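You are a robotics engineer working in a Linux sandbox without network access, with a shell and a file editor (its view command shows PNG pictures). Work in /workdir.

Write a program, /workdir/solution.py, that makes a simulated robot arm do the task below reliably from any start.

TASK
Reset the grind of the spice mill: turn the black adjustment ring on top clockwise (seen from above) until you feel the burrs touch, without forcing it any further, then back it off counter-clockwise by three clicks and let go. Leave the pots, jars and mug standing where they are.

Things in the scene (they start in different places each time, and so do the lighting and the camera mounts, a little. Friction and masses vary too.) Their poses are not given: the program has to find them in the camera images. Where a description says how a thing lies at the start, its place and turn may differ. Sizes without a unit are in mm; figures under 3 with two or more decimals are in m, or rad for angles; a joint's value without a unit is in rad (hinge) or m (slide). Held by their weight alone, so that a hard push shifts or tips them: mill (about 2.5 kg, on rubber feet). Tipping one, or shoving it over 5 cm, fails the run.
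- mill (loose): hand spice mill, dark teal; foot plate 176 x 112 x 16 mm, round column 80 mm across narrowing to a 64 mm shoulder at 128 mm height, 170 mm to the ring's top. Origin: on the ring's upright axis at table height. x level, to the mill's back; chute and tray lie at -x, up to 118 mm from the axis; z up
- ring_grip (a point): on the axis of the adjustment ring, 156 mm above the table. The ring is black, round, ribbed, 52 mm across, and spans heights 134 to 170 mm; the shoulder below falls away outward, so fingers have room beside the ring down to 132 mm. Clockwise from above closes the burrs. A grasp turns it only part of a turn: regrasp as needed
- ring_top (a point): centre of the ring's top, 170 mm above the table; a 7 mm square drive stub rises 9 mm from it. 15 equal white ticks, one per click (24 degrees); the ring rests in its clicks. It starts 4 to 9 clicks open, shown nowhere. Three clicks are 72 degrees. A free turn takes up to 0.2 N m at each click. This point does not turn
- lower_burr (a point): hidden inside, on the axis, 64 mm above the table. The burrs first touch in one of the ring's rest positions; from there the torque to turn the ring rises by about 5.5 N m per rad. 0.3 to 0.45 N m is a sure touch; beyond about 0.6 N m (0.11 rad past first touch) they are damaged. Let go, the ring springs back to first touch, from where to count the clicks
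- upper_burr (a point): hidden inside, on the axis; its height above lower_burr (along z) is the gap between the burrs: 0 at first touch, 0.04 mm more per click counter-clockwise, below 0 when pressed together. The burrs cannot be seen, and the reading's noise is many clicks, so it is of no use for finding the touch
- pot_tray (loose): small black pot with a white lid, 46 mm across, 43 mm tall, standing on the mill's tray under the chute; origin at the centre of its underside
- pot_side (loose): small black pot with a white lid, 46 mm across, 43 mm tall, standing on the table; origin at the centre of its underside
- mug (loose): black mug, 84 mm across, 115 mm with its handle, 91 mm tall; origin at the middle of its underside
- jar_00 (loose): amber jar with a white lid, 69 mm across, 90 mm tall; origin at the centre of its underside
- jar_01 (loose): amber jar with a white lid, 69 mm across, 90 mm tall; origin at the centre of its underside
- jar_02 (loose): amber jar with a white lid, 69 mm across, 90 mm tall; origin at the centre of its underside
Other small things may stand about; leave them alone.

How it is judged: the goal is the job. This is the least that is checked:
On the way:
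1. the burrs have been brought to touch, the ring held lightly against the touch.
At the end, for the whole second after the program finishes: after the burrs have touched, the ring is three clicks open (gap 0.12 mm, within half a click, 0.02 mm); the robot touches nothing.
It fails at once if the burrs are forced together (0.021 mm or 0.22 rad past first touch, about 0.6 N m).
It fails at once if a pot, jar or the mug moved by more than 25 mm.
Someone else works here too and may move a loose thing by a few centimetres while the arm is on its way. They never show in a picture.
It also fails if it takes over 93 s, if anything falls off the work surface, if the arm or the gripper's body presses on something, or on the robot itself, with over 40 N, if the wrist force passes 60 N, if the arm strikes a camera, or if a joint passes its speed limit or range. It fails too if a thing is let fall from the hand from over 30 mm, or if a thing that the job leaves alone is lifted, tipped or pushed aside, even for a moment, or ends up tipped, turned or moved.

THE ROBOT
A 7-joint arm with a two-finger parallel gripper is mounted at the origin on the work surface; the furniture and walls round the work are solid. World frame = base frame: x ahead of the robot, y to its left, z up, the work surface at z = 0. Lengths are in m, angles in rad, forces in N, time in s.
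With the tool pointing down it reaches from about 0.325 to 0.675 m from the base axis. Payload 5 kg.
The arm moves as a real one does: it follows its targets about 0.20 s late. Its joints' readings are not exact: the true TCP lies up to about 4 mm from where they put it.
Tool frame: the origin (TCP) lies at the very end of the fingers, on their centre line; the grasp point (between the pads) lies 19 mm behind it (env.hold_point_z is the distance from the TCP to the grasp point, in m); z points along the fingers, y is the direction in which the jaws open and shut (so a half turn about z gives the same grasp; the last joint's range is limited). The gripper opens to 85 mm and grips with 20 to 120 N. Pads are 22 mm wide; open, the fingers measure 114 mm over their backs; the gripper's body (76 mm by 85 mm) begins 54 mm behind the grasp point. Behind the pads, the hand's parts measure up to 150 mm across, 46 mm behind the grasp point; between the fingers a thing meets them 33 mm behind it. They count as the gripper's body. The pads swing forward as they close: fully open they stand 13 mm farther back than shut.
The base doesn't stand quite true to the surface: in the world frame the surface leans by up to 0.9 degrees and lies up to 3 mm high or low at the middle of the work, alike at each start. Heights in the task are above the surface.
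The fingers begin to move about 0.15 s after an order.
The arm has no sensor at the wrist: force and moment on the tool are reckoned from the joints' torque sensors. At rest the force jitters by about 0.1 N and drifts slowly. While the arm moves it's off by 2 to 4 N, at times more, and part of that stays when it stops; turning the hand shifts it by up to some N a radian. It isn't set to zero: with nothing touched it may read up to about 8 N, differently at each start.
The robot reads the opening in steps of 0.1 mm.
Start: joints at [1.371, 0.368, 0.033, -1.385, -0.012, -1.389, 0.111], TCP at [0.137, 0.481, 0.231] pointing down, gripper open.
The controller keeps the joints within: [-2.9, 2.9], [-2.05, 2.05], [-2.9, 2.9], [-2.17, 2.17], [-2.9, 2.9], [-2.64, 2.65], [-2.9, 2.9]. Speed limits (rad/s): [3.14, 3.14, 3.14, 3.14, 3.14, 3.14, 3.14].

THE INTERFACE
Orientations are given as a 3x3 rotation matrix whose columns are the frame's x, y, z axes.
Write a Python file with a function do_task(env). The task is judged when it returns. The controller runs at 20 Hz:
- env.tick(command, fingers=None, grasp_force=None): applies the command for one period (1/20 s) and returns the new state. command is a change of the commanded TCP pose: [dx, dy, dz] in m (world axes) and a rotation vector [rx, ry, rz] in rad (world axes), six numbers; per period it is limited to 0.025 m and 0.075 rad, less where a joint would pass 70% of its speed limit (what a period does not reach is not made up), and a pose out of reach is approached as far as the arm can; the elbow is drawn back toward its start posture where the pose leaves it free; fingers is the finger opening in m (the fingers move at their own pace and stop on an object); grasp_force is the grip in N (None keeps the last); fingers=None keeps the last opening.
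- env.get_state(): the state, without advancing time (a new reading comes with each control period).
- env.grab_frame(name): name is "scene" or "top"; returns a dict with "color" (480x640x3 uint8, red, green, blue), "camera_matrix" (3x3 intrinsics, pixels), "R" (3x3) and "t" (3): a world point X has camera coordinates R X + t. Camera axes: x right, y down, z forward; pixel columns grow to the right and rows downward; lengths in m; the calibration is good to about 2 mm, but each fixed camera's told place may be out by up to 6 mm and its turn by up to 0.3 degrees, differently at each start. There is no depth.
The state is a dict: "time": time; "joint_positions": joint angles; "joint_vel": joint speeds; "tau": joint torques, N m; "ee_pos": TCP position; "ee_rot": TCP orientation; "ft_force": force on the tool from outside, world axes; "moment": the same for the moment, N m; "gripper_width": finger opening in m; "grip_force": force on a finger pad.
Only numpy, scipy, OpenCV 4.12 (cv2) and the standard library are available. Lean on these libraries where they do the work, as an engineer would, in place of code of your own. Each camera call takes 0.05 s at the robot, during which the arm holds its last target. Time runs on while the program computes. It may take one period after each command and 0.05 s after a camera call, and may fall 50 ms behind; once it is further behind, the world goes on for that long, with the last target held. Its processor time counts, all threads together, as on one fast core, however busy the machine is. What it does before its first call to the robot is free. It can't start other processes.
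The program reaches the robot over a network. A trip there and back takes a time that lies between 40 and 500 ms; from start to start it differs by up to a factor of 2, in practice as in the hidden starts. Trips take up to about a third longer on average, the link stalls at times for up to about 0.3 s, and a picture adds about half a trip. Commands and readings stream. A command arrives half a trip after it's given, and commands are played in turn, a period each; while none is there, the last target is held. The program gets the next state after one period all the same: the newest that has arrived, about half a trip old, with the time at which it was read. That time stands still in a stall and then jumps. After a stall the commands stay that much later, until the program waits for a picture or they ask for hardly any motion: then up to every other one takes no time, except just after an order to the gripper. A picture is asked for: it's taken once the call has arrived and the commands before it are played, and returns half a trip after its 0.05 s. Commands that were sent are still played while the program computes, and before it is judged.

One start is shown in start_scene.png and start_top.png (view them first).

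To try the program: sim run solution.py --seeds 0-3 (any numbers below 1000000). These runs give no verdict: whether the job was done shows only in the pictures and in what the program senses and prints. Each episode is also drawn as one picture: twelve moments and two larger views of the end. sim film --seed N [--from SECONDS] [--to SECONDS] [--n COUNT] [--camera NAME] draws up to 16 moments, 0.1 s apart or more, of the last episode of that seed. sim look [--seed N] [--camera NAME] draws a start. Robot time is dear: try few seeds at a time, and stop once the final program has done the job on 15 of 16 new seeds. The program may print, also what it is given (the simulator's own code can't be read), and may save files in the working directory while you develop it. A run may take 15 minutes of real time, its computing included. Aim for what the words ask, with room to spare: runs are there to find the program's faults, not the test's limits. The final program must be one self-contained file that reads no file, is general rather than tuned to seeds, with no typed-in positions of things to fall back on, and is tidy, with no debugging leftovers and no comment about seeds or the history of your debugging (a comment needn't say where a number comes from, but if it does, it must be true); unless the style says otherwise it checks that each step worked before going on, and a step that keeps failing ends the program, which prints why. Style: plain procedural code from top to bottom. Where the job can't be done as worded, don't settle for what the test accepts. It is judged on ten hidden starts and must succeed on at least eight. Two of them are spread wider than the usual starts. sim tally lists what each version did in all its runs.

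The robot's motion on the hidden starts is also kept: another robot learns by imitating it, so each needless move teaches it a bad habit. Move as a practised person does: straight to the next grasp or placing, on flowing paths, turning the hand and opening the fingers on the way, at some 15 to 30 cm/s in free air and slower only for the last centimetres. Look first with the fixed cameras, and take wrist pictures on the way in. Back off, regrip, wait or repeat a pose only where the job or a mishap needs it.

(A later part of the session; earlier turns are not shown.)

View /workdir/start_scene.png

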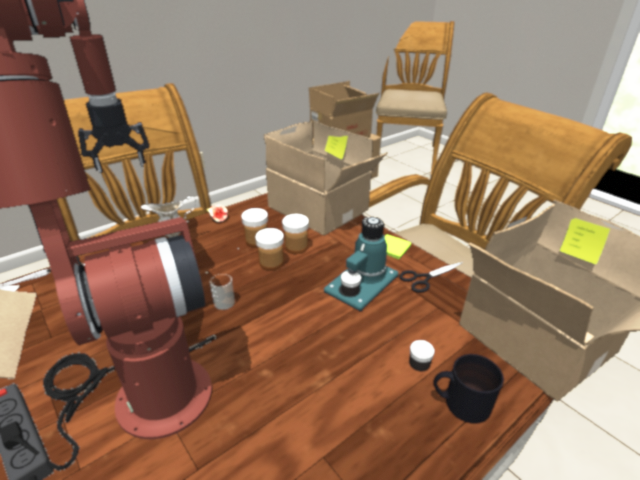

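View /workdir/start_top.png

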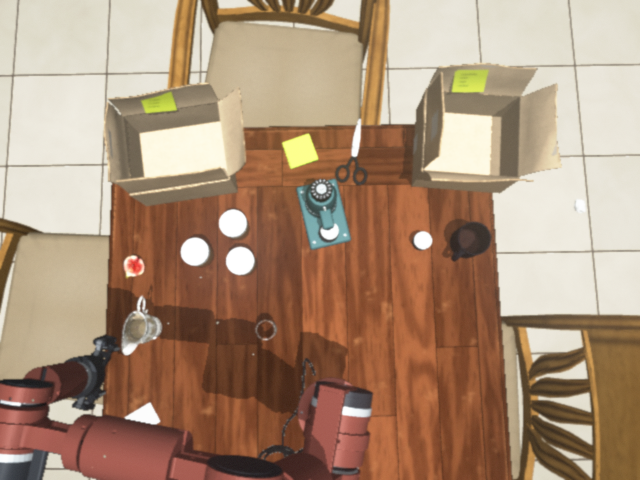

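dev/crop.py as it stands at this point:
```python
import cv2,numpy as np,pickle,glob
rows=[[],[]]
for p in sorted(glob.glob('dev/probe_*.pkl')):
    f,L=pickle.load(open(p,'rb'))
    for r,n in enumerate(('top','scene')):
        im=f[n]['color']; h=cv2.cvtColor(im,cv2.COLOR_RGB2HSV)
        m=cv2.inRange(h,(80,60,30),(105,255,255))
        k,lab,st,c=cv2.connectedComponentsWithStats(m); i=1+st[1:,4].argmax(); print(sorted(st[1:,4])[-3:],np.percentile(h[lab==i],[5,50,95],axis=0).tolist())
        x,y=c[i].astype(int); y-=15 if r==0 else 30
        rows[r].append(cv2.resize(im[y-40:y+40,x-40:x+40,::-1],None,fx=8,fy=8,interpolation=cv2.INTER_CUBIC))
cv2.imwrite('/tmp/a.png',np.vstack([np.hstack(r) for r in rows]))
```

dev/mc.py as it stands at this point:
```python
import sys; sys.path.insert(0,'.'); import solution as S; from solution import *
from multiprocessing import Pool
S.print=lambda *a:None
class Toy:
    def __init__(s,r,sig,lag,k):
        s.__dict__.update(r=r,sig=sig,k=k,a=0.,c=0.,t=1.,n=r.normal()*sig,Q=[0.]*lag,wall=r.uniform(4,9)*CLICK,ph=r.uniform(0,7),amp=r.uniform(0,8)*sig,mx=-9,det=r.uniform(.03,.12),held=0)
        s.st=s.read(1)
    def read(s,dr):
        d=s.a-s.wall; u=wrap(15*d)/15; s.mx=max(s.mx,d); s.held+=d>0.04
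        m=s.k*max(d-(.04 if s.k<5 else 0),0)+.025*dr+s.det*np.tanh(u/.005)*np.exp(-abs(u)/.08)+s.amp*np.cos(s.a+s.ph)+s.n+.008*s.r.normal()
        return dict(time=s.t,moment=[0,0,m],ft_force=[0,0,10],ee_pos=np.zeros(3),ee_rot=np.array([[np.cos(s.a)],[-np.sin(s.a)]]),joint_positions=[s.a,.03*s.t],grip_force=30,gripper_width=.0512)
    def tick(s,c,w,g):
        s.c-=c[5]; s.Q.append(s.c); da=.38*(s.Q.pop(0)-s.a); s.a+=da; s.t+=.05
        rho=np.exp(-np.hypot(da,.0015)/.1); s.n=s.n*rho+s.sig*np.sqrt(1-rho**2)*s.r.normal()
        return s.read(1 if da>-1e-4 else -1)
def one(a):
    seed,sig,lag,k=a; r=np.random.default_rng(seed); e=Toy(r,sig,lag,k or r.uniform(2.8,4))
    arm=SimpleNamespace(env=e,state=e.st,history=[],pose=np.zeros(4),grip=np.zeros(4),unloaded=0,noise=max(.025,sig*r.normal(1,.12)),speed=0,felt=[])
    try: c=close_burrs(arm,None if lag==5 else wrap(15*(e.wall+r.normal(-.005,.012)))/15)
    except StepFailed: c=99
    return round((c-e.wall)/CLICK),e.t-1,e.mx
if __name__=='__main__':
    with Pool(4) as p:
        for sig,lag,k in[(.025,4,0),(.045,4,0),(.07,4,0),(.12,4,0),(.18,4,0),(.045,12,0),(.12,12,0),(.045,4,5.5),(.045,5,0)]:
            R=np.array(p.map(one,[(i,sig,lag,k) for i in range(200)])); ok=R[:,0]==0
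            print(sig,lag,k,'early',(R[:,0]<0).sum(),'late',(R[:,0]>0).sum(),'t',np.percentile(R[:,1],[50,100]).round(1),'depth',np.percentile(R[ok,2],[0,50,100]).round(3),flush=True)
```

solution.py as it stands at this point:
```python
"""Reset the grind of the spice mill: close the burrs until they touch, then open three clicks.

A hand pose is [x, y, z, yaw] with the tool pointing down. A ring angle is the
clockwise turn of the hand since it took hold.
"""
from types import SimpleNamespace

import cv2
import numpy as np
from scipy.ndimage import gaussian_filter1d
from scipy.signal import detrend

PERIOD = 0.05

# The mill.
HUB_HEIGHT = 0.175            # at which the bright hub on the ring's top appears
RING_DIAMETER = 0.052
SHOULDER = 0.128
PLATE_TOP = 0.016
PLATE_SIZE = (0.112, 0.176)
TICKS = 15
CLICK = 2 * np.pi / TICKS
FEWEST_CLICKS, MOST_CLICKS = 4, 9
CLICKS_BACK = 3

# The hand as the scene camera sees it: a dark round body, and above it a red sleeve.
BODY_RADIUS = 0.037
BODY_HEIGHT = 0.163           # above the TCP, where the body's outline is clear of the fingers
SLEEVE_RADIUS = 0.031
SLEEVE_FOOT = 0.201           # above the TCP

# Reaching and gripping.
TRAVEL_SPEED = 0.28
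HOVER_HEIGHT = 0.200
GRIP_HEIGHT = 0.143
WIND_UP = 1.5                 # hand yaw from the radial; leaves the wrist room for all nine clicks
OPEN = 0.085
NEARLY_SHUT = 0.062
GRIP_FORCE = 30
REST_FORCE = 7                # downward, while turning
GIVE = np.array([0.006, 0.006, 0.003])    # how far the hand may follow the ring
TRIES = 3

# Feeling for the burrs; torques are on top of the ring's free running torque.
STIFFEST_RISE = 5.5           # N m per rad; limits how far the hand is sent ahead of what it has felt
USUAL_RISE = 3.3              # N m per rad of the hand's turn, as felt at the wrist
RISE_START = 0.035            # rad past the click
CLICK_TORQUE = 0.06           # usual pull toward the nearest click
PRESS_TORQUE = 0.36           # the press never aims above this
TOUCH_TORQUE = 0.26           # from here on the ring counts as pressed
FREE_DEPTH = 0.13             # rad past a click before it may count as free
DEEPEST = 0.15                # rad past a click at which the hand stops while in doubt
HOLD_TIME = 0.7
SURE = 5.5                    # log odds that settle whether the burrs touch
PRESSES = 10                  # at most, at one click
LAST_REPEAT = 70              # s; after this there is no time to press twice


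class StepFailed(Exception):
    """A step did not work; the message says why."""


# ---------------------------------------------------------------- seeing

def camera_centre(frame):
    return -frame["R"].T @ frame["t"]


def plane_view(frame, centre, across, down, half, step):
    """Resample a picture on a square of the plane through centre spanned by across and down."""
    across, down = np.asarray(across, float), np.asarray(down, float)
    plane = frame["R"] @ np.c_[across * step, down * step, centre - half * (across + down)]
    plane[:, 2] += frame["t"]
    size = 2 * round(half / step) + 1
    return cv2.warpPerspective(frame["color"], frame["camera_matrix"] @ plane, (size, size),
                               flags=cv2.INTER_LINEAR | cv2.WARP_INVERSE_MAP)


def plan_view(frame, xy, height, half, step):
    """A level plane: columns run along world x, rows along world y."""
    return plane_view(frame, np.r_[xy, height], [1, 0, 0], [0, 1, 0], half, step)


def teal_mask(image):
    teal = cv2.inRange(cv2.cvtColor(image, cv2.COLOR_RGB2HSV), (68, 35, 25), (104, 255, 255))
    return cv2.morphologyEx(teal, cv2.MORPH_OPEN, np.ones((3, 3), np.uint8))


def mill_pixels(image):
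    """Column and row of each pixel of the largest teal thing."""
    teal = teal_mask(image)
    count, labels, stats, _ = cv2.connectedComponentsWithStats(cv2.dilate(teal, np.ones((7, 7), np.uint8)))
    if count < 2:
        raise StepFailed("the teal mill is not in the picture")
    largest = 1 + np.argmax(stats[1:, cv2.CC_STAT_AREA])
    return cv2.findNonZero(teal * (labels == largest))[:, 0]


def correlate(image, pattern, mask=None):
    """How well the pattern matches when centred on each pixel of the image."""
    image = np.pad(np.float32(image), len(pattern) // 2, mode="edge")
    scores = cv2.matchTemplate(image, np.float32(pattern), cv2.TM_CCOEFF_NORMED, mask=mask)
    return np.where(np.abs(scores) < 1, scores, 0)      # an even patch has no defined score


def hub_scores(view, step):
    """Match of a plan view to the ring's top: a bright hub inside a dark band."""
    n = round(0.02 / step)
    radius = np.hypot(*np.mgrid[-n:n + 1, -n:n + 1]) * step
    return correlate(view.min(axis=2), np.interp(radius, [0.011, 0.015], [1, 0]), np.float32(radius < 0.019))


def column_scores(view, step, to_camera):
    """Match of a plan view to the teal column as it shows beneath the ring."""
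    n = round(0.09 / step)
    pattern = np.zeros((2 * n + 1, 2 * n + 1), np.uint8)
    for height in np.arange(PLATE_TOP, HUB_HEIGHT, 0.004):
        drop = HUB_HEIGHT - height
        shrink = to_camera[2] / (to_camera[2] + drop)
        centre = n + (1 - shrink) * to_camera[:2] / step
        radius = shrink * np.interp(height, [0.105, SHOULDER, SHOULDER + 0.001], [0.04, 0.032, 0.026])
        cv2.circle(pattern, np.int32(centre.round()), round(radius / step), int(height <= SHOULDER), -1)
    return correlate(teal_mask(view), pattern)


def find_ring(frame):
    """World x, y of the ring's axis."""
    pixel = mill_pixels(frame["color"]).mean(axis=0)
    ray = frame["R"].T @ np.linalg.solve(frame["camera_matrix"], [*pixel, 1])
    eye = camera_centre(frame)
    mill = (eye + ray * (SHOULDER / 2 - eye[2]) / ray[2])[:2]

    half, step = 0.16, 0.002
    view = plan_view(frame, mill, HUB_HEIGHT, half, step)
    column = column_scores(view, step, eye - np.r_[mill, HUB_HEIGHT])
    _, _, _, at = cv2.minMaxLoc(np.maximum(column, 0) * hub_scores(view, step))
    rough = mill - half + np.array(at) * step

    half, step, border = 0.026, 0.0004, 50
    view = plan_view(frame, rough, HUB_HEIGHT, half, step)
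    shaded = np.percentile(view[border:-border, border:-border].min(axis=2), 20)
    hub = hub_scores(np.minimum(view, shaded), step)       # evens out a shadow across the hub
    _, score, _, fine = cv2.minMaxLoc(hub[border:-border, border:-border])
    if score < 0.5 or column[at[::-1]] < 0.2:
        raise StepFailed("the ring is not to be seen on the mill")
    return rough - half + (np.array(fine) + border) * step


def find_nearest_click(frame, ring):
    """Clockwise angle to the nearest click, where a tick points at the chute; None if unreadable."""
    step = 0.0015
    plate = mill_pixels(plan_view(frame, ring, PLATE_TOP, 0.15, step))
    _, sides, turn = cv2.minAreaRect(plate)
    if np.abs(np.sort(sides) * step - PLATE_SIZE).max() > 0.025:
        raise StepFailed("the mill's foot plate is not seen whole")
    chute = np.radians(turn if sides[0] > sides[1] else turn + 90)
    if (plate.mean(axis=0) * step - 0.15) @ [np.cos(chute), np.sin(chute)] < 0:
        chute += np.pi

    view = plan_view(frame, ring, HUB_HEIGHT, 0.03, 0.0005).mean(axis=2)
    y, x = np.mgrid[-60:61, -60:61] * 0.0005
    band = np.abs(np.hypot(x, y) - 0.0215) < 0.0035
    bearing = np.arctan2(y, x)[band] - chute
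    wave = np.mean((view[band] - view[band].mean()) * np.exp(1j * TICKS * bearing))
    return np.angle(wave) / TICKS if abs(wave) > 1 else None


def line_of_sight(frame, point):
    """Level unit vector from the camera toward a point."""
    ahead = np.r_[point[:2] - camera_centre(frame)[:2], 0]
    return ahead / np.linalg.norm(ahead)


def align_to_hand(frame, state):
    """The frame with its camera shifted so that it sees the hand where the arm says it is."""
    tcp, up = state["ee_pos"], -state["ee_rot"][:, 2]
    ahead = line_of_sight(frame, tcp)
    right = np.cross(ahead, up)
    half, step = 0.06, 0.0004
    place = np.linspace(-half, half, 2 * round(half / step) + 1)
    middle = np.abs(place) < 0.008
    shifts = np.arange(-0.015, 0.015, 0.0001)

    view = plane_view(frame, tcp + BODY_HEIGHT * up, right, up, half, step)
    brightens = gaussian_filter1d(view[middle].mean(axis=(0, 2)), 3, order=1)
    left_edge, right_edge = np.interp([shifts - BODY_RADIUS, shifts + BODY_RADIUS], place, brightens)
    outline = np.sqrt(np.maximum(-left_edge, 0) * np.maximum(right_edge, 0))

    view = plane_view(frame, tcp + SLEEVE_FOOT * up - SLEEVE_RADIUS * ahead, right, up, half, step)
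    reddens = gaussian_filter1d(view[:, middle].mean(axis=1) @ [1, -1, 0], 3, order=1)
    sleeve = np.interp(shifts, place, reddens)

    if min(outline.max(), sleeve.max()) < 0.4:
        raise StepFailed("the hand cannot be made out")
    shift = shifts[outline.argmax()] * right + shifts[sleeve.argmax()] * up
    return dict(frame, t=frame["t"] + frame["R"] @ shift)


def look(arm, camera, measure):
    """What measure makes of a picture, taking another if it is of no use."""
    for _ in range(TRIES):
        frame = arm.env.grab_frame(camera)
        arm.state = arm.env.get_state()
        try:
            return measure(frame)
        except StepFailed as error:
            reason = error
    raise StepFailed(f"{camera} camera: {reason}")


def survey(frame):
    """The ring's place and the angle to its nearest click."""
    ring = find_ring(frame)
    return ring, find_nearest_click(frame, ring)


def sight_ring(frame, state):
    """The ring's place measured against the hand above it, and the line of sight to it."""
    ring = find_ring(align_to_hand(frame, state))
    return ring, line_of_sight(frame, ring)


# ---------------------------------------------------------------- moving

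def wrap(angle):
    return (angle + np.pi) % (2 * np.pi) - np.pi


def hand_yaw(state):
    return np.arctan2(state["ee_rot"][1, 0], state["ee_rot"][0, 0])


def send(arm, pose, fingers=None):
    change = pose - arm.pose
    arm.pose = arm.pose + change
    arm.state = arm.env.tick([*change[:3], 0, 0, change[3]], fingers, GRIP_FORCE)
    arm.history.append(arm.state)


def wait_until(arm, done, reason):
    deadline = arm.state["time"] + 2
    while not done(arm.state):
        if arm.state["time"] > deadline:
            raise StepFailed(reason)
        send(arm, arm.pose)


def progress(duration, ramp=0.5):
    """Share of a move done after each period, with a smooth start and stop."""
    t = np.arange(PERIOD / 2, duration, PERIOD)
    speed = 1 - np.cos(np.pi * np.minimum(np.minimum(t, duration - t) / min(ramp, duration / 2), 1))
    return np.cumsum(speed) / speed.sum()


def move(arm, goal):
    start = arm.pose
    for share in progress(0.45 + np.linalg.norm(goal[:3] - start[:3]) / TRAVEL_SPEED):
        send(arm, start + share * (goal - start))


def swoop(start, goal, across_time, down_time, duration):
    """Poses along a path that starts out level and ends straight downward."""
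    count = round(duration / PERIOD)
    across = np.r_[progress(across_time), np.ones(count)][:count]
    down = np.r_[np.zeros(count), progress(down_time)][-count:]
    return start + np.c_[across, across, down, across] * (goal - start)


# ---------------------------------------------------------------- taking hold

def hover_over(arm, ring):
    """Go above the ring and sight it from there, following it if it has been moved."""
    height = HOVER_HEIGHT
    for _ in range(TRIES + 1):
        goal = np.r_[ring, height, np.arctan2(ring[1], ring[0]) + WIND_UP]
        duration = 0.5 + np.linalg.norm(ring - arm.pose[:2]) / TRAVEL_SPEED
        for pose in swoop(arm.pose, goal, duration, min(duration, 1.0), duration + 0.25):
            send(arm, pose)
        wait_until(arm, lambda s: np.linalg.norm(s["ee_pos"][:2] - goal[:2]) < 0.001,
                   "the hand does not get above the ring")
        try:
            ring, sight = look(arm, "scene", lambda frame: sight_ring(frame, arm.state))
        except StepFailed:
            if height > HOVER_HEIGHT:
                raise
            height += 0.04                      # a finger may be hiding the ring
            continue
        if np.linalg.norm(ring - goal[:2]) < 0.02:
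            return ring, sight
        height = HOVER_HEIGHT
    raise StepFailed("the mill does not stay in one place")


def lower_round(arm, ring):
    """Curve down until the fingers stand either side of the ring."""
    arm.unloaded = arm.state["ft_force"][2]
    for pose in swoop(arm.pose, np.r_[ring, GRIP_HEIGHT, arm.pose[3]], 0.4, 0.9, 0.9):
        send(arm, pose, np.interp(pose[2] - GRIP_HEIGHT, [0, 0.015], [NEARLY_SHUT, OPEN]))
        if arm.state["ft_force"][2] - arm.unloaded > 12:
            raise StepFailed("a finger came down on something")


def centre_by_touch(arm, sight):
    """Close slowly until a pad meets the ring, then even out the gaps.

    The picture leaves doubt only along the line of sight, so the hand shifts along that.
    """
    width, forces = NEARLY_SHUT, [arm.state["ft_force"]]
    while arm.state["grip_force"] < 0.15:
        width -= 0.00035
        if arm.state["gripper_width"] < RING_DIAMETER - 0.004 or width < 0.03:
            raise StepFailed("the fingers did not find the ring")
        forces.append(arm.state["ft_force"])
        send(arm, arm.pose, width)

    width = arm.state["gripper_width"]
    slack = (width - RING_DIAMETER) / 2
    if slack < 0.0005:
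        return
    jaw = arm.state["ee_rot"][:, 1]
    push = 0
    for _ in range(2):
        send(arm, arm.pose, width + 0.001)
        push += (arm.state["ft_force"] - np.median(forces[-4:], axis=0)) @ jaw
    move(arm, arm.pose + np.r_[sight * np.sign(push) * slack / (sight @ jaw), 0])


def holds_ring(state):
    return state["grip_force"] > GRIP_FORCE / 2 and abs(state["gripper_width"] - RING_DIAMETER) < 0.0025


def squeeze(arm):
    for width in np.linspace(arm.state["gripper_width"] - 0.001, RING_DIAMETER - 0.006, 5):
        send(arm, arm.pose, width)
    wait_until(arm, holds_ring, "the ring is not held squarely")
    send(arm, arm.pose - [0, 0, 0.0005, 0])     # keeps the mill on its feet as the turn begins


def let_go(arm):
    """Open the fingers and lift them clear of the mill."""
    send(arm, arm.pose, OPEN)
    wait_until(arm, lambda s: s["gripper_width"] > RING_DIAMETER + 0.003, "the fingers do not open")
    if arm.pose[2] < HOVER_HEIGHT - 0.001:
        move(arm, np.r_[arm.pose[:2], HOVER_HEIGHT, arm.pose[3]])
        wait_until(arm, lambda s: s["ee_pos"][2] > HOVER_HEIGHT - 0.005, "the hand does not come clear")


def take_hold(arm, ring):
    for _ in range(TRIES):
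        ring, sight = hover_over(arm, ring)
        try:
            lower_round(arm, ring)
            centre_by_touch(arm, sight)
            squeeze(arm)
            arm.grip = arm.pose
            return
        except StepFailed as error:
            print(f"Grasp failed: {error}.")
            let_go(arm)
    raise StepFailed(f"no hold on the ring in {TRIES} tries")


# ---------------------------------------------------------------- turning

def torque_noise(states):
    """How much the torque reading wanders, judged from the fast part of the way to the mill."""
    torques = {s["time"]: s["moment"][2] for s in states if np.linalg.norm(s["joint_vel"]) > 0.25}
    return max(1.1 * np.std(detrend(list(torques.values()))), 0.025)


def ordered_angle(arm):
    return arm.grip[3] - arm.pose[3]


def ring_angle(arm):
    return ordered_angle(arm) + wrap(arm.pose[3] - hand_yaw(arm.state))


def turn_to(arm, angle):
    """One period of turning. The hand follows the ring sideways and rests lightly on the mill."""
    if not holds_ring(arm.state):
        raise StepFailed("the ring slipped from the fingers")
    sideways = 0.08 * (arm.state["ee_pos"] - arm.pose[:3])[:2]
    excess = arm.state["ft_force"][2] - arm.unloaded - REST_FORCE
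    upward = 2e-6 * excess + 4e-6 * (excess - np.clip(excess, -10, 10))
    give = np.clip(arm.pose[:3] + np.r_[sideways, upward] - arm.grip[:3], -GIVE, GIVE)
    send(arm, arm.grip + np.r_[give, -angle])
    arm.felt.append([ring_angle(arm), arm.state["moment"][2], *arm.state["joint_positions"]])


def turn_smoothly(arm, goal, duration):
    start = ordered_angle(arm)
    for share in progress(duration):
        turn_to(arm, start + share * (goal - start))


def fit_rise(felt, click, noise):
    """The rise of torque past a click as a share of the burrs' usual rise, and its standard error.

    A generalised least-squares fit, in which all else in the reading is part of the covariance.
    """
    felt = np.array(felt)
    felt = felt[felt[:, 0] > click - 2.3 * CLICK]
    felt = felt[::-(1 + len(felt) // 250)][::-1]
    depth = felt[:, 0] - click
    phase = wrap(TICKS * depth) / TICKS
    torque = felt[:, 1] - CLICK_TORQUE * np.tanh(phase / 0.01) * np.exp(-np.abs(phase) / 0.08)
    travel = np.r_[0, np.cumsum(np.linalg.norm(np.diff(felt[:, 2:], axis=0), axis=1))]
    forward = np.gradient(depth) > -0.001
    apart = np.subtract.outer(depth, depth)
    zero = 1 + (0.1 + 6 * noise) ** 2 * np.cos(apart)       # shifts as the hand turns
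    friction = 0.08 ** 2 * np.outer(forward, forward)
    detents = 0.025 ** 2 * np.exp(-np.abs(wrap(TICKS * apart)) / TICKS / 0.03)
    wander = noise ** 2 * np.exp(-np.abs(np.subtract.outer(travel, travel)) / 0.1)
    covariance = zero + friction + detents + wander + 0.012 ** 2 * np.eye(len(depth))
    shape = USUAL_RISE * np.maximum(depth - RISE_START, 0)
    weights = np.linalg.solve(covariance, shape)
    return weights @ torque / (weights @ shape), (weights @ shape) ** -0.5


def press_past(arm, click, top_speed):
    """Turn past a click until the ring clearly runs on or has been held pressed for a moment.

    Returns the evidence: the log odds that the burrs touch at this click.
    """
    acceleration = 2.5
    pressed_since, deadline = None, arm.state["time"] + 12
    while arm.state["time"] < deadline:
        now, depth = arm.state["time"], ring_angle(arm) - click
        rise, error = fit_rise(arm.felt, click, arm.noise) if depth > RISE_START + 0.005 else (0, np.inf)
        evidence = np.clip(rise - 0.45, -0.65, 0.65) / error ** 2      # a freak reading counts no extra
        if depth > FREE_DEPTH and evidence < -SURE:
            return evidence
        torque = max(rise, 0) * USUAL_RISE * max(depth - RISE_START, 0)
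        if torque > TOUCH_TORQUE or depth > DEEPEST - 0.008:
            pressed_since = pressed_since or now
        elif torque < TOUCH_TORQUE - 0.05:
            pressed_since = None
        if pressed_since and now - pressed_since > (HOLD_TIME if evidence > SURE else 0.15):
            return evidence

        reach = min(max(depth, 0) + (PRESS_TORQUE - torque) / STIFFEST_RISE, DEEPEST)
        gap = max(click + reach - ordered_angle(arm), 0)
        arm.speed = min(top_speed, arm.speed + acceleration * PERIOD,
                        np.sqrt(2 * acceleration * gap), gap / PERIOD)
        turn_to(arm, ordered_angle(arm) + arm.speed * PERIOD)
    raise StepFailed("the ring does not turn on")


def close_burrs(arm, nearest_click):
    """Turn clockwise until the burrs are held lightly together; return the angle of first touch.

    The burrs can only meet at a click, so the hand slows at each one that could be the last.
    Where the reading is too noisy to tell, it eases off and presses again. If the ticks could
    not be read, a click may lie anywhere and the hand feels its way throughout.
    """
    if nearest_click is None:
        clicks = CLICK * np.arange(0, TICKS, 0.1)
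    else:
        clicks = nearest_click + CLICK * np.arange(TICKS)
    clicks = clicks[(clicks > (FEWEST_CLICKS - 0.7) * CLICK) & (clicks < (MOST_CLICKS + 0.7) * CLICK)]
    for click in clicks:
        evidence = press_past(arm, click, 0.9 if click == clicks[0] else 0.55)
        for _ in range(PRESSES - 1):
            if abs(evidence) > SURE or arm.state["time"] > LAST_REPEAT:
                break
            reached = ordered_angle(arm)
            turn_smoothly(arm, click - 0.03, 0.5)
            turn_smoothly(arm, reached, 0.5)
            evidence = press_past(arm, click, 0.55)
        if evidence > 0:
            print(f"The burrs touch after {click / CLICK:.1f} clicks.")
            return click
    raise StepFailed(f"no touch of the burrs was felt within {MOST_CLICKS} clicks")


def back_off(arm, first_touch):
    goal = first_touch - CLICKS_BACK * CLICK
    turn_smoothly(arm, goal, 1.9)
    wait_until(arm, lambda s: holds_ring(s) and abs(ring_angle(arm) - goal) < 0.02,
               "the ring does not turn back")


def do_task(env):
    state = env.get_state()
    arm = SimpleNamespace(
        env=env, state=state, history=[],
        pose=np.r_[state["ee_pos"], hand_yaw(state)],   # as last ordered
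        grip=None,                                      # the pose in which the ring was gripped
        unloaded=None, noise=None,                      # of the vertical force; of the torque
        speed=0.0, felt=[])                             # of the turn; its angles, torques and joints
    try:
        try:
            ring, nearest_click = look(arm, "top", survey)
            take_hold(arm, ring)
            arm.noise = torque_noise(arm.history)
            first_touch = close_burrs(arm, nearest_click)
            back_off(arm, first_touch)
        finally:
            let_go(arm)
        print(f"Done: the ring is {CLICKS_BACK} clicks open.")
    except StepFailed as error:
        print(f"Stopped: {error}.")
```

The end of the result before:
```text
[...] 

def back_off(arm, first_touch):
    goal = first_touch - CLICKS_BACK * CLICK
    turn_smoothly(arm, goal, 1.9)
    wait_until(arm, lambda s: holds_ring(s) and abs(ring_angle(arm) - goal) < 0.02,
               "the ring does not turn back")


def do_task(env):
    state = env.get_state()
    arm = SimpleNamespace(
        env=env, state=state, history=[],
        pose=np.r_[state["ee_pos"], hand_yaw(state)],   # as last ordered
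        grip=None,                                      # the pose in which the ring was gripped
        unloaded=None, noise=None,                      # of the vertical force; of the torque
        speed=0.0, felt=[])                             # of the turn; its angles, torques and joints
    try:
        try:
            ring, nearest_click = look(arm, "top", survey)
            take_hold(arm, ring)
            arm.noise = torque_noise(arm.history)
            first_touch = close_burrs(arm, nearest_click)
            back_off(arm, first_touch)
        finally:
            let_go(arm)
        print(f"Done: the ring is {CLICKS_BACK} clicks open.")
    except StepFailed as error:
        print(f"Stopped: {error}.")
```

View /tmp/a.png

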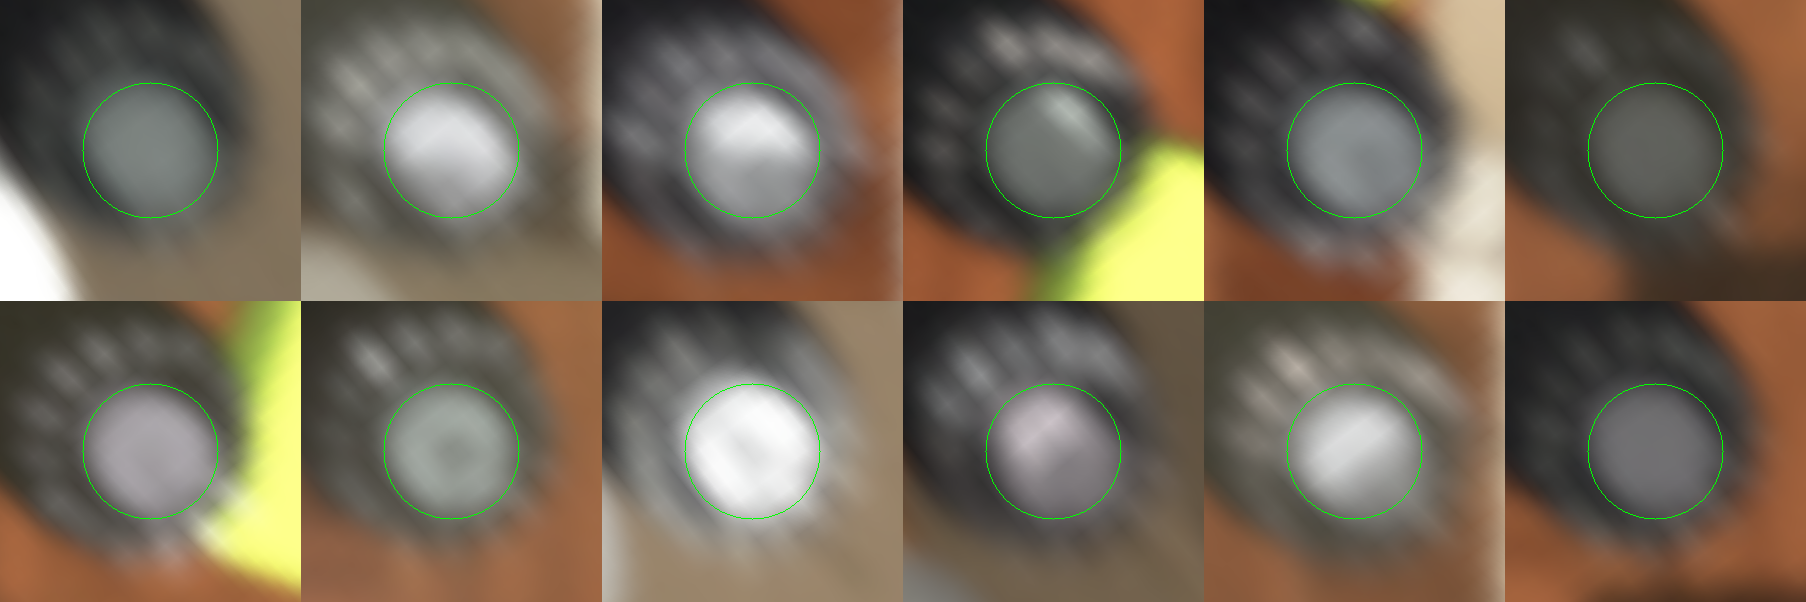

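```bash
cd /workdir; python3 - <<'E'
s=open('solution.py').read()
def rep(a,b):
    global s
    assert a in s,a; s=s.replace(a,b)
rep('''    view = plan_view(frame, rough, HUB_HEIGHT, half, step)
    shaded = np.percentile(view[border:-border, border:-border].min(axis=2), 20)
    hub = hub_scores(np.minimum(view, shaded), step)       # evens out a shadow across the hub
''','''    hub = hub_scores(plan_view(frame, rough, HUB_HEIGHT, half, step), step)
''')
rep('width, forces = NEARLY_SHUT, [arm.state["ft_force"]]','width = NEARLY_SHUT')
rep('        forces.append(arm.state["ft_force"])\n','')
i=s.index("    push = 0\n"); j=s.index("    move(arm, arm.pose + np.r_[sight")
s=s[:i]+'''    untouched = np.median([s["ft_force"] for s in arm.history if s["grip_force"] < 0.15][-4:], axis=0)
    push, enough = 0, arm.state["time"] + 0.09
    while arm.state["time"] < enough:
        push += (arm.state["ft_force"] - untouched) @ jaw
        send(arm, arm.pose, width + 0.001)
    push += (arm.state["ft_force"] - untouched) @ jaw
'''+s[j:]
rep('''            print(f"The burrs touch after {click / CLICK:.1f} clicks.")
''','''            doubt = "" if evidence > SURE else ", though the reading is too noisy to be sure"
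            print(f"The burrs touch after {click / CLICK:.1f} clicks{doubt}.")
''')
rep("speed=0.0, felt=[])                             # of the turn; its angles, torques and joints","speed=0.0,                                      # of the turn\n        felt=[])                                        # rows of ring angle, torque and joints")
rep("unloaded=None, noise=None,                      # of the vertical force; of the torque","unloaded=None,                                  # vertical force with nothing touched\n        noise=None,                                     # wander of the torque reading")
open('solution.py','w').write(s)
E
mv dev/runs/* dev/old; cat solution.py dev/wrap.py > dev/t.py; sim run dev/t.py --seeds 100-107 | grep -v drawn
```

```text
seed 100: ran (20.0 s)
  peaks (forces smoothed over 0.04 s; joint_speed as a share of its limit): {'wrist_N': 24.94, 'joint_speed': 0.3}
  printed:
       click 3.37 depth 0.130 ev -25.2 noise 0.031 rise -0.10+-0.15
       click 4.37 depth 0.136 ev -22.9 noise 0.031 rise 0.02+-0.14
       click 5.37 depth 0.147 ev 28.2 noise 0.031 rise 0.91+-0.13
    The burrs touch after 5.4 clicks.
    Done: the ring is 3 clicks open.
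    t 16.6
    13193 ring [0.504 0.024] moved mm [-0.1 -0.3] phase 0.37 -> 0.00 centring [-1.6 -1.7] pics 4
seed 101: ran (46.73 s)
  peaks (forces smoothed over 0.04 s; joint_speed as a share of its limit): {'wrist_N': 33.01, 'joint_speed': 0.3}
  printed:
       click 3.58 depth 0.147 ev 0.9 noise 0.134 rise 0.64+-0.46
       click 3.58 depth 0.148 ev 1.3 noise 0.134 rise 0.58+-0.31
       click 3.58 depth 0.147 ev 3.2 noise 0.134 rise 0.67+-0.26
       click 3.58 depth 0.147 ev 0.6 noise 0.134 rise 0.48+-0.23
       click 3.58 depth 0.146 ev 0.9 noise 0.134 rise 0.49+-0.21
       click 3.58 depth 0.147 ev 0.8 noise 0.134 rise 0.48+-0.20
       click 3.58 depth 0.146 ev 1.3 noise 0.134 rise 0.50+-0.19
       click 3.58 depth 0.146 ev 1.5 noise 0.134 rise 0.51+-0.19
       click 3.58 depth 0.146 ev 0.7 noise 0.134 rise 0.47+-0.18
       click 3.58 depth 0.146 ev -3.8 noise 0.134 rise 0.33+-0.18
       click 4.58 depth 0.148 ev -1.9 noise 0.134 rise 0.12+-0.42
       click 4.58 depth 0.147 ev -2.5 noise 0.134 rise 0.23+-0.29
       click 4.58 depth 0.146 ev -5.5 noise 0.134 rise 0.11+-0.25
       click 5.58 depth 0.148 ev -2.0 noise 0.134 rise 0.08+-0.42
       click 5.58 depth 0.147 ev -3.7 noise 0.134 rise 0.10+-0.31
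       click 5.58 depth 0.136 ev -6.2 noise 0.134 rise 0.03+-0.26
       click 6.58 depth 0.126 ev 2.6 noise 0.134 rise 1.09+-0.49
       click 6.58 depth 0.131 ev 4.2 noise 0.134 rise 0.90+-0.33
       click 6.58 depth 0.142 ev 7.3 noise 0.134 rise 0.96+-0.26
    The burrs touch after 6.6 clicks.
    Done: the ring is 3 clicks open.
    t 43.4
    25712 ring [0.506 0.139] moved mm [ 1.5 -1.3] phase -0.42 -> -0.02 centring [0. 0.] pics 4
seed 102: ran (25.53 s)
  peaks (forces smoothed over 0.04 s; joint_speed as a share of its limit): {'wrist_N': 29.87, 'joint_speed': 0.3}
  printed:
       click 3.78 depth 0.135 ev -28.1 noise 0.025 rise 0.04+-0.12
       click 4.78 depth 0.135 ev -28.3 noise 0.025 rise 0.07+-0.12
       click 5.78 depth 0.132 ev -33.4 noise 0.025 rise -0.01+-0.12
       click 6.78 depth 0.132 ev -29.0 noise 0.025 rise 0.05+-0.12
       click 7.78 depth 0.132 ev -29.9 noise 0.025 rise 0.05+-0.12
       click 8.78 depth 0.151 ev 26.5 noise 0.025 rise 0.71+-0.10
    The burrs touch after 8.8 clicks.
    Done: the ring is 3 clicks open.
    t 22.2
    81653 ring [0.497 0.066] moved mm [-0.5  2.1] phase -0.22 -> -0.01 centring [0. 0.] pics 4
seed 103: ran (20.75 s)
  peaks (forces smoothed over 0.04 s; joint_speed as a share of its limit): {'wrist_N': 22.87, 'joint_speed': 0.3}
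  printed:
       click 4.24 depth 0.146 ev -5.5 noise 0.097 rise -0.47+-0.34
       click 5.24 depth 0.147 ev 3.0 noise 0.097 rise 0.80+-0.34
       click 5.24 depth 0.149 ev 6.9 noise 0.097 rise 0.83+-0.24
    The burrs touch after 5.2 clicks.
    Done: the ring is 3 clicks open.
    t 17.3
    44219 ring [0.483 0.085] moved mm [-0.2 -0.3] phase 0.24 -> -0.01 centring [1. 1.] pics 4
seed 104: ran (22.06 s, 0.06 s of it while the program computed)
  peaks (forces smoothed over 0.04 s; joint_speed as a share of its limit): {'wrist_N': 36.52, 'joint_speed': 0.31}
  printed:
       click 3.99 depth 0.130 ev -6.5 noise 0.058 rise 0.06+-0.24
       click 4.99 depth 0.136 ev -10.2 noise 0.058 rise -0.08+-0.23
       click 5.99 depth 0.149 ev 2.5 noise 0.058 rise 0.56+-0.21
       click 5.99 depth 0.150 ev 20.7 noise 0.058 rise 0.92+-0.15
    The burrs touch after 6.0 clicks.
    Done: the ring is 3 clicks open.
    t 18.6
    63262 ring [ 0.434 -0.074] moved mm [0.2 0.1] phase -0.01 -> 0.00 centring [-2.5 -2.2] pics 4
seed 105: ran (38.33 s, 0.08 s of it while the program computed)
  peaks (forces smoothed over 0.04 s; joint_speed as a share of its limit): {'wrist_N': 40.35, 'joint_speed': 0.31}
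  printed:
       click 4.00 depth 0.148 ev -1.8 noise 0.131 rise 0.10+-0.44
       click 4.00 depth 0.149 ev -2.1 noise 0.131 rise 0.26+-0.30
       click 4.00 depth 0.150 ev -3.9 noise 0.131 rise 0.20+-0.25
       click 4.00 depth 0.136 ev -7.4 noise 0.131 rise 0.06+-0.23
       click 5.00 depth 0.150 ev -1.6 noise 0.131 rise 0.17+-0.41
       click 5.00 depth 0.137 ev -6.1 noise 0.131 rise -0.09+-0.30
       click 6.00 depth 0.151 ev -2.3 noise 0.131 rise 0.06+-0.41
       click 6.00 depth 0.150 ev -3.3 noise 0.131 rise 0.17+-0.29
       click 6.00 depth 0.136 ev -8.5 noise 0.131 rise -0.09+-0.25
       click 7.00 depth 0.151 ev -0.3 noise 0.131 rise 0.40+-0.41
       click 7.00 depth 0.149 ev 2.1 noise 0.131 rise 0.63+-0.29
       click 7.00 depth 0.148 ev 5.1 noise 0.131 rise 0.76+-0.25
       click 7.00 depth 0.150 ev 7.7 noise 0.131 rise 0.83+-0.22
    The burrs touch after 7.0 clicks.
    Done: the ring is 3 clicks open.
    t 35.0
    83338 ring [0.461 0.104] moved mm [0.4 0.1] phase -0.00 -> 0.01 centring [1.3 1.7] pics 4
seed 106: ran (28.22 s, 0.07 s of it while the program computed)
  peaks (forces smoothed over 0.04 s; joint_speed as a share of its limit): {'wrist_N': 37.04, 'joint_speed': 0.3}
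  printed:
       click 3.96 depth 0.144 ev -6.2 noise 0.073 rise 0.00+-0.27
       click 4.96 depth 0.136 ev -6.1 noise 0.073 rise -0.02+-0.28
       click 5.96 depth 0.134 ev -7.3 noise 0.073 rise -0.12+-0.28
       click 6.96 depth 0.145 ev 4.1 noise 0.073 rise 0.75+-0.27
       click 6.96 depth 0.137 ev -5.6 noise 0.073 rise 0.25+-0.19
       click 7.96 depth 0.150 ev 0.9 noise 0.073 rise 0.50+-0.25
       click 7.96 depth 0.150 ev 5.1 noise 0.073 rise 0.61+-0.18
       click 7.96 depth 0.152 ev 9.7 noise 0.073 rise 0.67+-0.15
    The burrs touch after 8.0 clicks.
    Done: the ring is 3 clicks open.
    t 24.9
    13423 ring [0.493 0.056] moved mm [0.8 0.3] phase -0.04 -> 0.01 centring [0. 0.] pics 4
seed 107: ran (23.52 s, 0.06 s of it while the program computed)
  peaks (forces smoothed over 0.04 s; joint_speed as a share of its limit): {'wrist_N': 31.68, 'joint_speed': 0.31}
  printed:
       click 3.82 depth 0.148 ev -3.0 noise 0.141 rise -0.36+-0.47
       click 3.82 depth 0.149 ev -3.7 noise 0.141 rise 0.07+-0.32
       click 3.82 depth 0.131 ev -7.1 noise 0.141 rise -0.09+-0.28
       click 4.82 depth 0.147 ev 3.1 noise 0.141 rise 1.19+-0.45
       click 4.82 depth 0.142 ev 4.8 noise 0.141 rise 0.95+-0.32
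       click 4.82 depth 0.151 ev 5.7 noise 0.141 rise 0.85+-0.26
    The burrs touch after 4.8 clicks.
    Done: the ring is 3 clicks open.
    t 20.3
    58314 ring [0.428 0.033] moved mm [-0.1 -0.1] phase -0.18 -> 0.00 centring [-1.2 -1.3] pics 4
8 run
```

```bash
cd /workdir; cat > dev/p16.py <<'E'
import pickle,glob,sys; sys.path.insert(0,'.'); from solution import *
np.set_printoptions(linewidth=200,suppress=True,precision=3)
kn=np.array([-.2094,-.14,-.08,-.04,-.015,0,.015,.04,.08,.12,.16]); wk=np.array([0,.02,.04,.07,.1,.125,.15])
H=0;b=0
def lids(f):
    m=cv2.morphologyEx((f['color'].min(2)>200).astype(np.uint8),cv2.MORPH_OPEN,np.ones((5,5))); n,l,s,c=cv2.connectedComponentsWithStats(m)
    return c[(s[:,4]>60)&(s[:,4]<800)&(c[:,0]>160)&(c[:,0]<470)&(c[:,1]>195)&(c[:,1]<320)]
for p in sys.argv[1:]:
    F,L,I=pickle.load(open(p,'rb')); nz=torque_noise([s for s in L if s['tag'] in('hover_over','lower_round')])
    L=[s for s in {s['time']:s for s in L}.values() if s['tag'] in('close_burrs','back_off')][8:]
    A=lambda k:np.array([s[k] for s in L]); yaw=np.unwrap([hand_yaw(s) for s in L]); m=A('moment')[:,2]
    d=I['squeeze'][2][3]-yaw-I['close_burrs'][1]; fw=(np.gradient(d)>-.001)*1.
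    tr=np.r_[0,np.cumsum(np.linalg.norm(np.diff(A('joint_positions'),axis=0),axis=1))]; ap=np.subtract.outer(d,d)
    K=1+(.1+6*nz)**2*np.cos(ap)+nz**2*np.exp(-np.abs(np.subtract.outer(tr,tr))/.1)+.012**2*np.eye(len(d))
    X=np.c_[np.array([np.interp(d,kn,e,period=CLICK) for e in np.eye(len(kn))[1:]]+[np.interp(d,wk,e) for e in np.eye(len(wk))[1:]]).T,fw]
    W=np.linalg.solve(K,X); H=H+X.T@W; b=b+W.T@m
    u=wrap(15*d)/15; X=np.c_[np.maximum(d-.035,0),np.tanh(u/.01)*np.exp(-abs(u)/.08),fw]; W=np.linalg.solve(K,X); C=np.linalg.inv(X.T@W); x=C@W.T@m
    a,c=lids(F[0]),lids(F[-2]); mv=[np.linalg.norm(a-q,axis=1).min()*2.6 for q in c]
    print(p,'nz %.3f slope %.2f+-%.2f det %.3f fr %.3f maxd %.3f T %.2f held %.1fs Fz %.0f %.0f q7 %.2f'%(nz,x[0],C[0,0]**.5,x[1],x[2],d.max(),x[0]*(d.max()-.035)+x[2]/2+.15*x[1],(d>.08).sum()*.05,A('ft_force')[:,2].min(),A('ft_force')[:,2].max(),A('joint_positions')[:,6].max()),'lids mm',np.round(mv,1))
x=np.linalg.solve(H,b); e=np.sqrt(np.diag(np.linalg.inv(H)))
print(kn[1:],x[:10],wk[1:],x[10:],e[10:],sep='\n')
E
python3 dev/p16.py dev/runs/* dev/old/*
```

```text
dev/runs/13193.pkl nz 0.031 slope 3.13+-0.27 det 0.056 fr 0.063 maxd 0.149 T 0.39 held 1.7s Fz -7 21 q7 0.97 lids mm [ 0.  17.6  0.   6.2  0.1]
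dev/runs/13423.pkl nz 0.073 slope 2.84+-0.35 det 0.065 fr 0.012 maxd 0.152 T 0.35 held 3.9s Fz -13 33 q7 2.08 lids mm [  1.1   0.1 169.7  13.8   0.1]
dev/runs/25712.pkl nz 0.134 slope 3.09+-0.69 det 0.060 fr 0.015 maxd 0.144 T 0.35 held 3.4s Fz -7 28 q7 1.50 lids mm [1.4 0.1 1.7 0.1 4.6 0.2]
dev/runs/44219.pkl nz 0.097 slope 2.50+-0.60 det 0.069 fr 0.018 maxd 0.150 T 0.31 held 2.7s Fz -9 21 q7 0.90 lids mm [ 0.1  0.  12.3  9.3  0.  14.1]
dev/runs/58314.pkl nz 0.141 slope 2.41+-0.73 det 0.090 fr 0.025 maxd 0.152 T 0.31 held 3.1s Fz -13 30 q7 0.76 lids mm [ 0.3 10.6  0.   0.1  0.   0.1]
dev/runs/63262.pkl nz 0.058 slope 3.11+-0.35 det 0.058 fr 0.033 maxd 0.151 T 0.39 held 2.7s Fz -9 35 q7 1.23 lids mm [ 6.5  0.   8.8  0.1 94.4  0. ]
dev/runs/81653.pkl nz 0.025 slope 2.86+-0.20 det 0.054 fr 0.081 maxd 0.151 T 0.38 held 2.1s Fz -8 32 q7 2.38 lids mm [0.  0.1 1.5 2.8]
dev/runs/83338.pkl nz 0.131 slope 2.99+-0.56 det 0.045 fr 0.017 maxd 0.151 T 0.36 held 5.2s Fz -12 36 q7 1.66 lids mm [ 0.   0.8  0.   4.2  1.4 20.2]
dev/old/28404.pkl nz 0.097 slope 3.33+-0.64 det 0.058 fr 0.024 maxd 0.143 T 0.38 held 3.3s Fz -8 37 q7 1.25 lids mm [19.9  0.   0.5 18.9  1.7  8.2]
dev/old/28741.pkl nz 0.044 slope 3.88+-0.49 det 0.082 fr 0.047 maxd 0.116 T 0.35 held 1.3s Fz -13 27 q7 0.34 lids mm [ 0.1  0.   0.1 23.9  0.1]
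dev/old/31350.pkl nz 0.113 slope 4.25+-0.65 det 0.060 fr 0.018 maxd 0.123 T 0.39 held 2.9s Fz -10 32 q7 2.00 lids mm [ 0.1 19.2  0.   0.   0. ]
dev/old/38586.pkl nz 0.094 slope 2.62+-0.44 det 0.063 fr 0.012 maxd 0.165 T 0.35 held 3.8s Fz -19 33 q7 1.13 lids mm [0.4 0.1 5.4]
dev/old/45711.pkl nz 0.035 slope 3.18+-0.30 det 0.050 fr 0.069 maxd 0.146 T 0.40 held 1.8s Fz 5 31 q7 0.55 lids mm [ 0.2  0.1  4.   0.  21.2]
dev/old/48382.pkl nz 0.044 slope 2.73+-0.49 det 0.055 fr 0.056 maxd 0.116 T 0.26 held 1.4s Fz 8 28 q7 0.65 lids mm [ 0.5  0.1  0.   1.   1.4 19.1]
dev/old/49855.pkl nz 0.095 slope 2.61+-0.46 det 0.035 fr 0.024 maxd 0.152 T 0.32 held 3.8s Fz -6 36 q7 1.77 lids mm [16.9  0.4 39.5  1.   0.1]
dev/old/53027.pkl nz 0.123 slope 4.70+-0.85 det 0.077 fr 0.027 maxd 0.133 T 0.49 held 3.1s Fz -14 27 q7 1.41 lids mm [0.1 0.3 7.9 0.  0.1 0.5]
dev/old/53180.pkl nz 0.025 slope 2.11+-0.18 det 0.030 fr 0.084 maxd 0.169 T 0.33 held 1.9s Fz -20 21 q7 1.72 lids mm [ 0.   7.7 21.8  0.1 24.2  3.7]
dev/old/59520.pkl nz 0.078 slope 2.89+-0.49 det 0.056 fr 0.036 maxd 0.149 T 0.36 held 2.5s Fz -6 26 q7 0.58 lids mm [ 1.2  0.   0.   2.3 16.6]
dev/old/60607.pkl nz 0.058 slope 2.72+-0.45 det 0.037 fr 0.031 maxd 0.161 T 0.36 held 1.9s Fz -15 32 q7 1.38 lids mm [88.1  4.3  0. ]
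dev/old/63661.pkl nz 0.068 slope 2.39+-0.44 det 0.050 fr 0.033 maxd 0.147 T 0.29 held 2.6s Fz -7 25 q7 0.51 lids mm [ 7.4  2.6  0.  13.9]
dev/old/64915.pkl nz 0.087 slope 3.12+-0.53 det 0.064 fr 0.018 maxd 0.152 T 0.38 held 2.7s Fz -8 37 q7 1.89 lids mm [ 0.1  2.3  0.  10.6  0.5]
[-0.14  -0.08  -0.04  -0.015  0.     0.015  0.04   0.08   0.12   0.16 ]
[-0.007 -0.019 -0.03  -0.054  0.002  0.039  0.036  0.023  0.01   0.004]
[0.02  0.04  0.07  0.1   0.125 0.15 ]
[0.005 0.033 0.11  0.205 0.27  0.346 0.027]
[0.007 0.008 0.009 0.009 0.01  0.011 0.002]
```

```bash
cd /workdir; python3 - <<'E'
s=open('solution.py').read()
def rep(a,b):
    global s
    assert a in s,a; s=s.replace(a,b)
rep("USUAL_RISE = 3.3","USUAL_RISE = 3.0"); rep("RISE_START = 0.035","RISE_START = 0.033")
rep('''    acceleration = 2.5
''','''    acceleration = 2.5
    prior = 0 if FEWEST_CLICKS - 0.2 < click / CLICK < MOST_CLICKS + 0.2 else -4
''')
rep("evidence = np.clip(rise - 0.45, -0.65, 0.65) / error ** 2      # a freak reading counts no extra","evidence = prior + np.clip(rise - 0.47, -0.65, 0.65) / error ** 2   # freak readings are capped")
open('solution.py','w').write(s)
E
cat > dev/p17.py <<'E'
import pickle,sys,cv2,numpy as np
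I=[]
for p in sys.argv[1:]:
    F=pickle.load(open(p,'rb'))[0]; a,b=[f['color'][175:305,160:490,::-1] for f in(F[0],F[-2])]
    e=lambda x:np.clip(np.hypot(*np.gradient(cv2.GaussianBlur(np.log(x.min(2)+10.),(0,0),.7)))*1200,0,255).astype(np.uint8)
    I.append(cv2.resize(np.vstack([b,np.dstack([e(b),e(b),e(a)])]),None,fx=1.45,fy=1.45))
cv2.imwrite('/tmp/a.png',np.vstack([np.hstack(I[i:i+4]) for i in range(0,len(I),4)]))
E
python3 dev/p17.py dev/runs/*; sed -i 's/uniform(2.8,4)/uniform(2.6,3.6)/; s/d-(.04 /d-(.033 /' dev/mc.py; OMP_NUM_THREADS=1 OPENBLAS_NUM_THREADS=1 python3 dev/mc.py
```

View /tmp/a.png

```text
0.025 4 0 early 0 late 0 t [ 8.  11.5] depth [0.111 0.136 0.166]
0.045 4 0 early 0 late 0 t [ 8.1 13.2] depth [0.098 0.135 0.173]
0.07 4 0 early 0 late 0 t [ 9.8 21.8] depth [0.103 0.137 0.172]
0.12 4 0 early 1 late 1 t [16.7 51.7] depth [0.081 0.137 0.173]
0.18 4 0 early 7 late 2 t [30.5 69.3] depth [0.098 0.139 0.175]
0.045 12 0 early 0 late 0 t [12.2 25. ] depth [0.094 0.13  0.167]
0.12 12 0 early 2 late 0 t [24.2 70.3] depth [0.101 0.139 0.168]
0.045 4 5.5 early 0 late 0 t [ 7.8 13.8] depth [0.059 0.091 0.122]
0.045 5 0 early 0 late 0 t [21.2 48.6] depth [0.047 0.096 0.15 ]
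```

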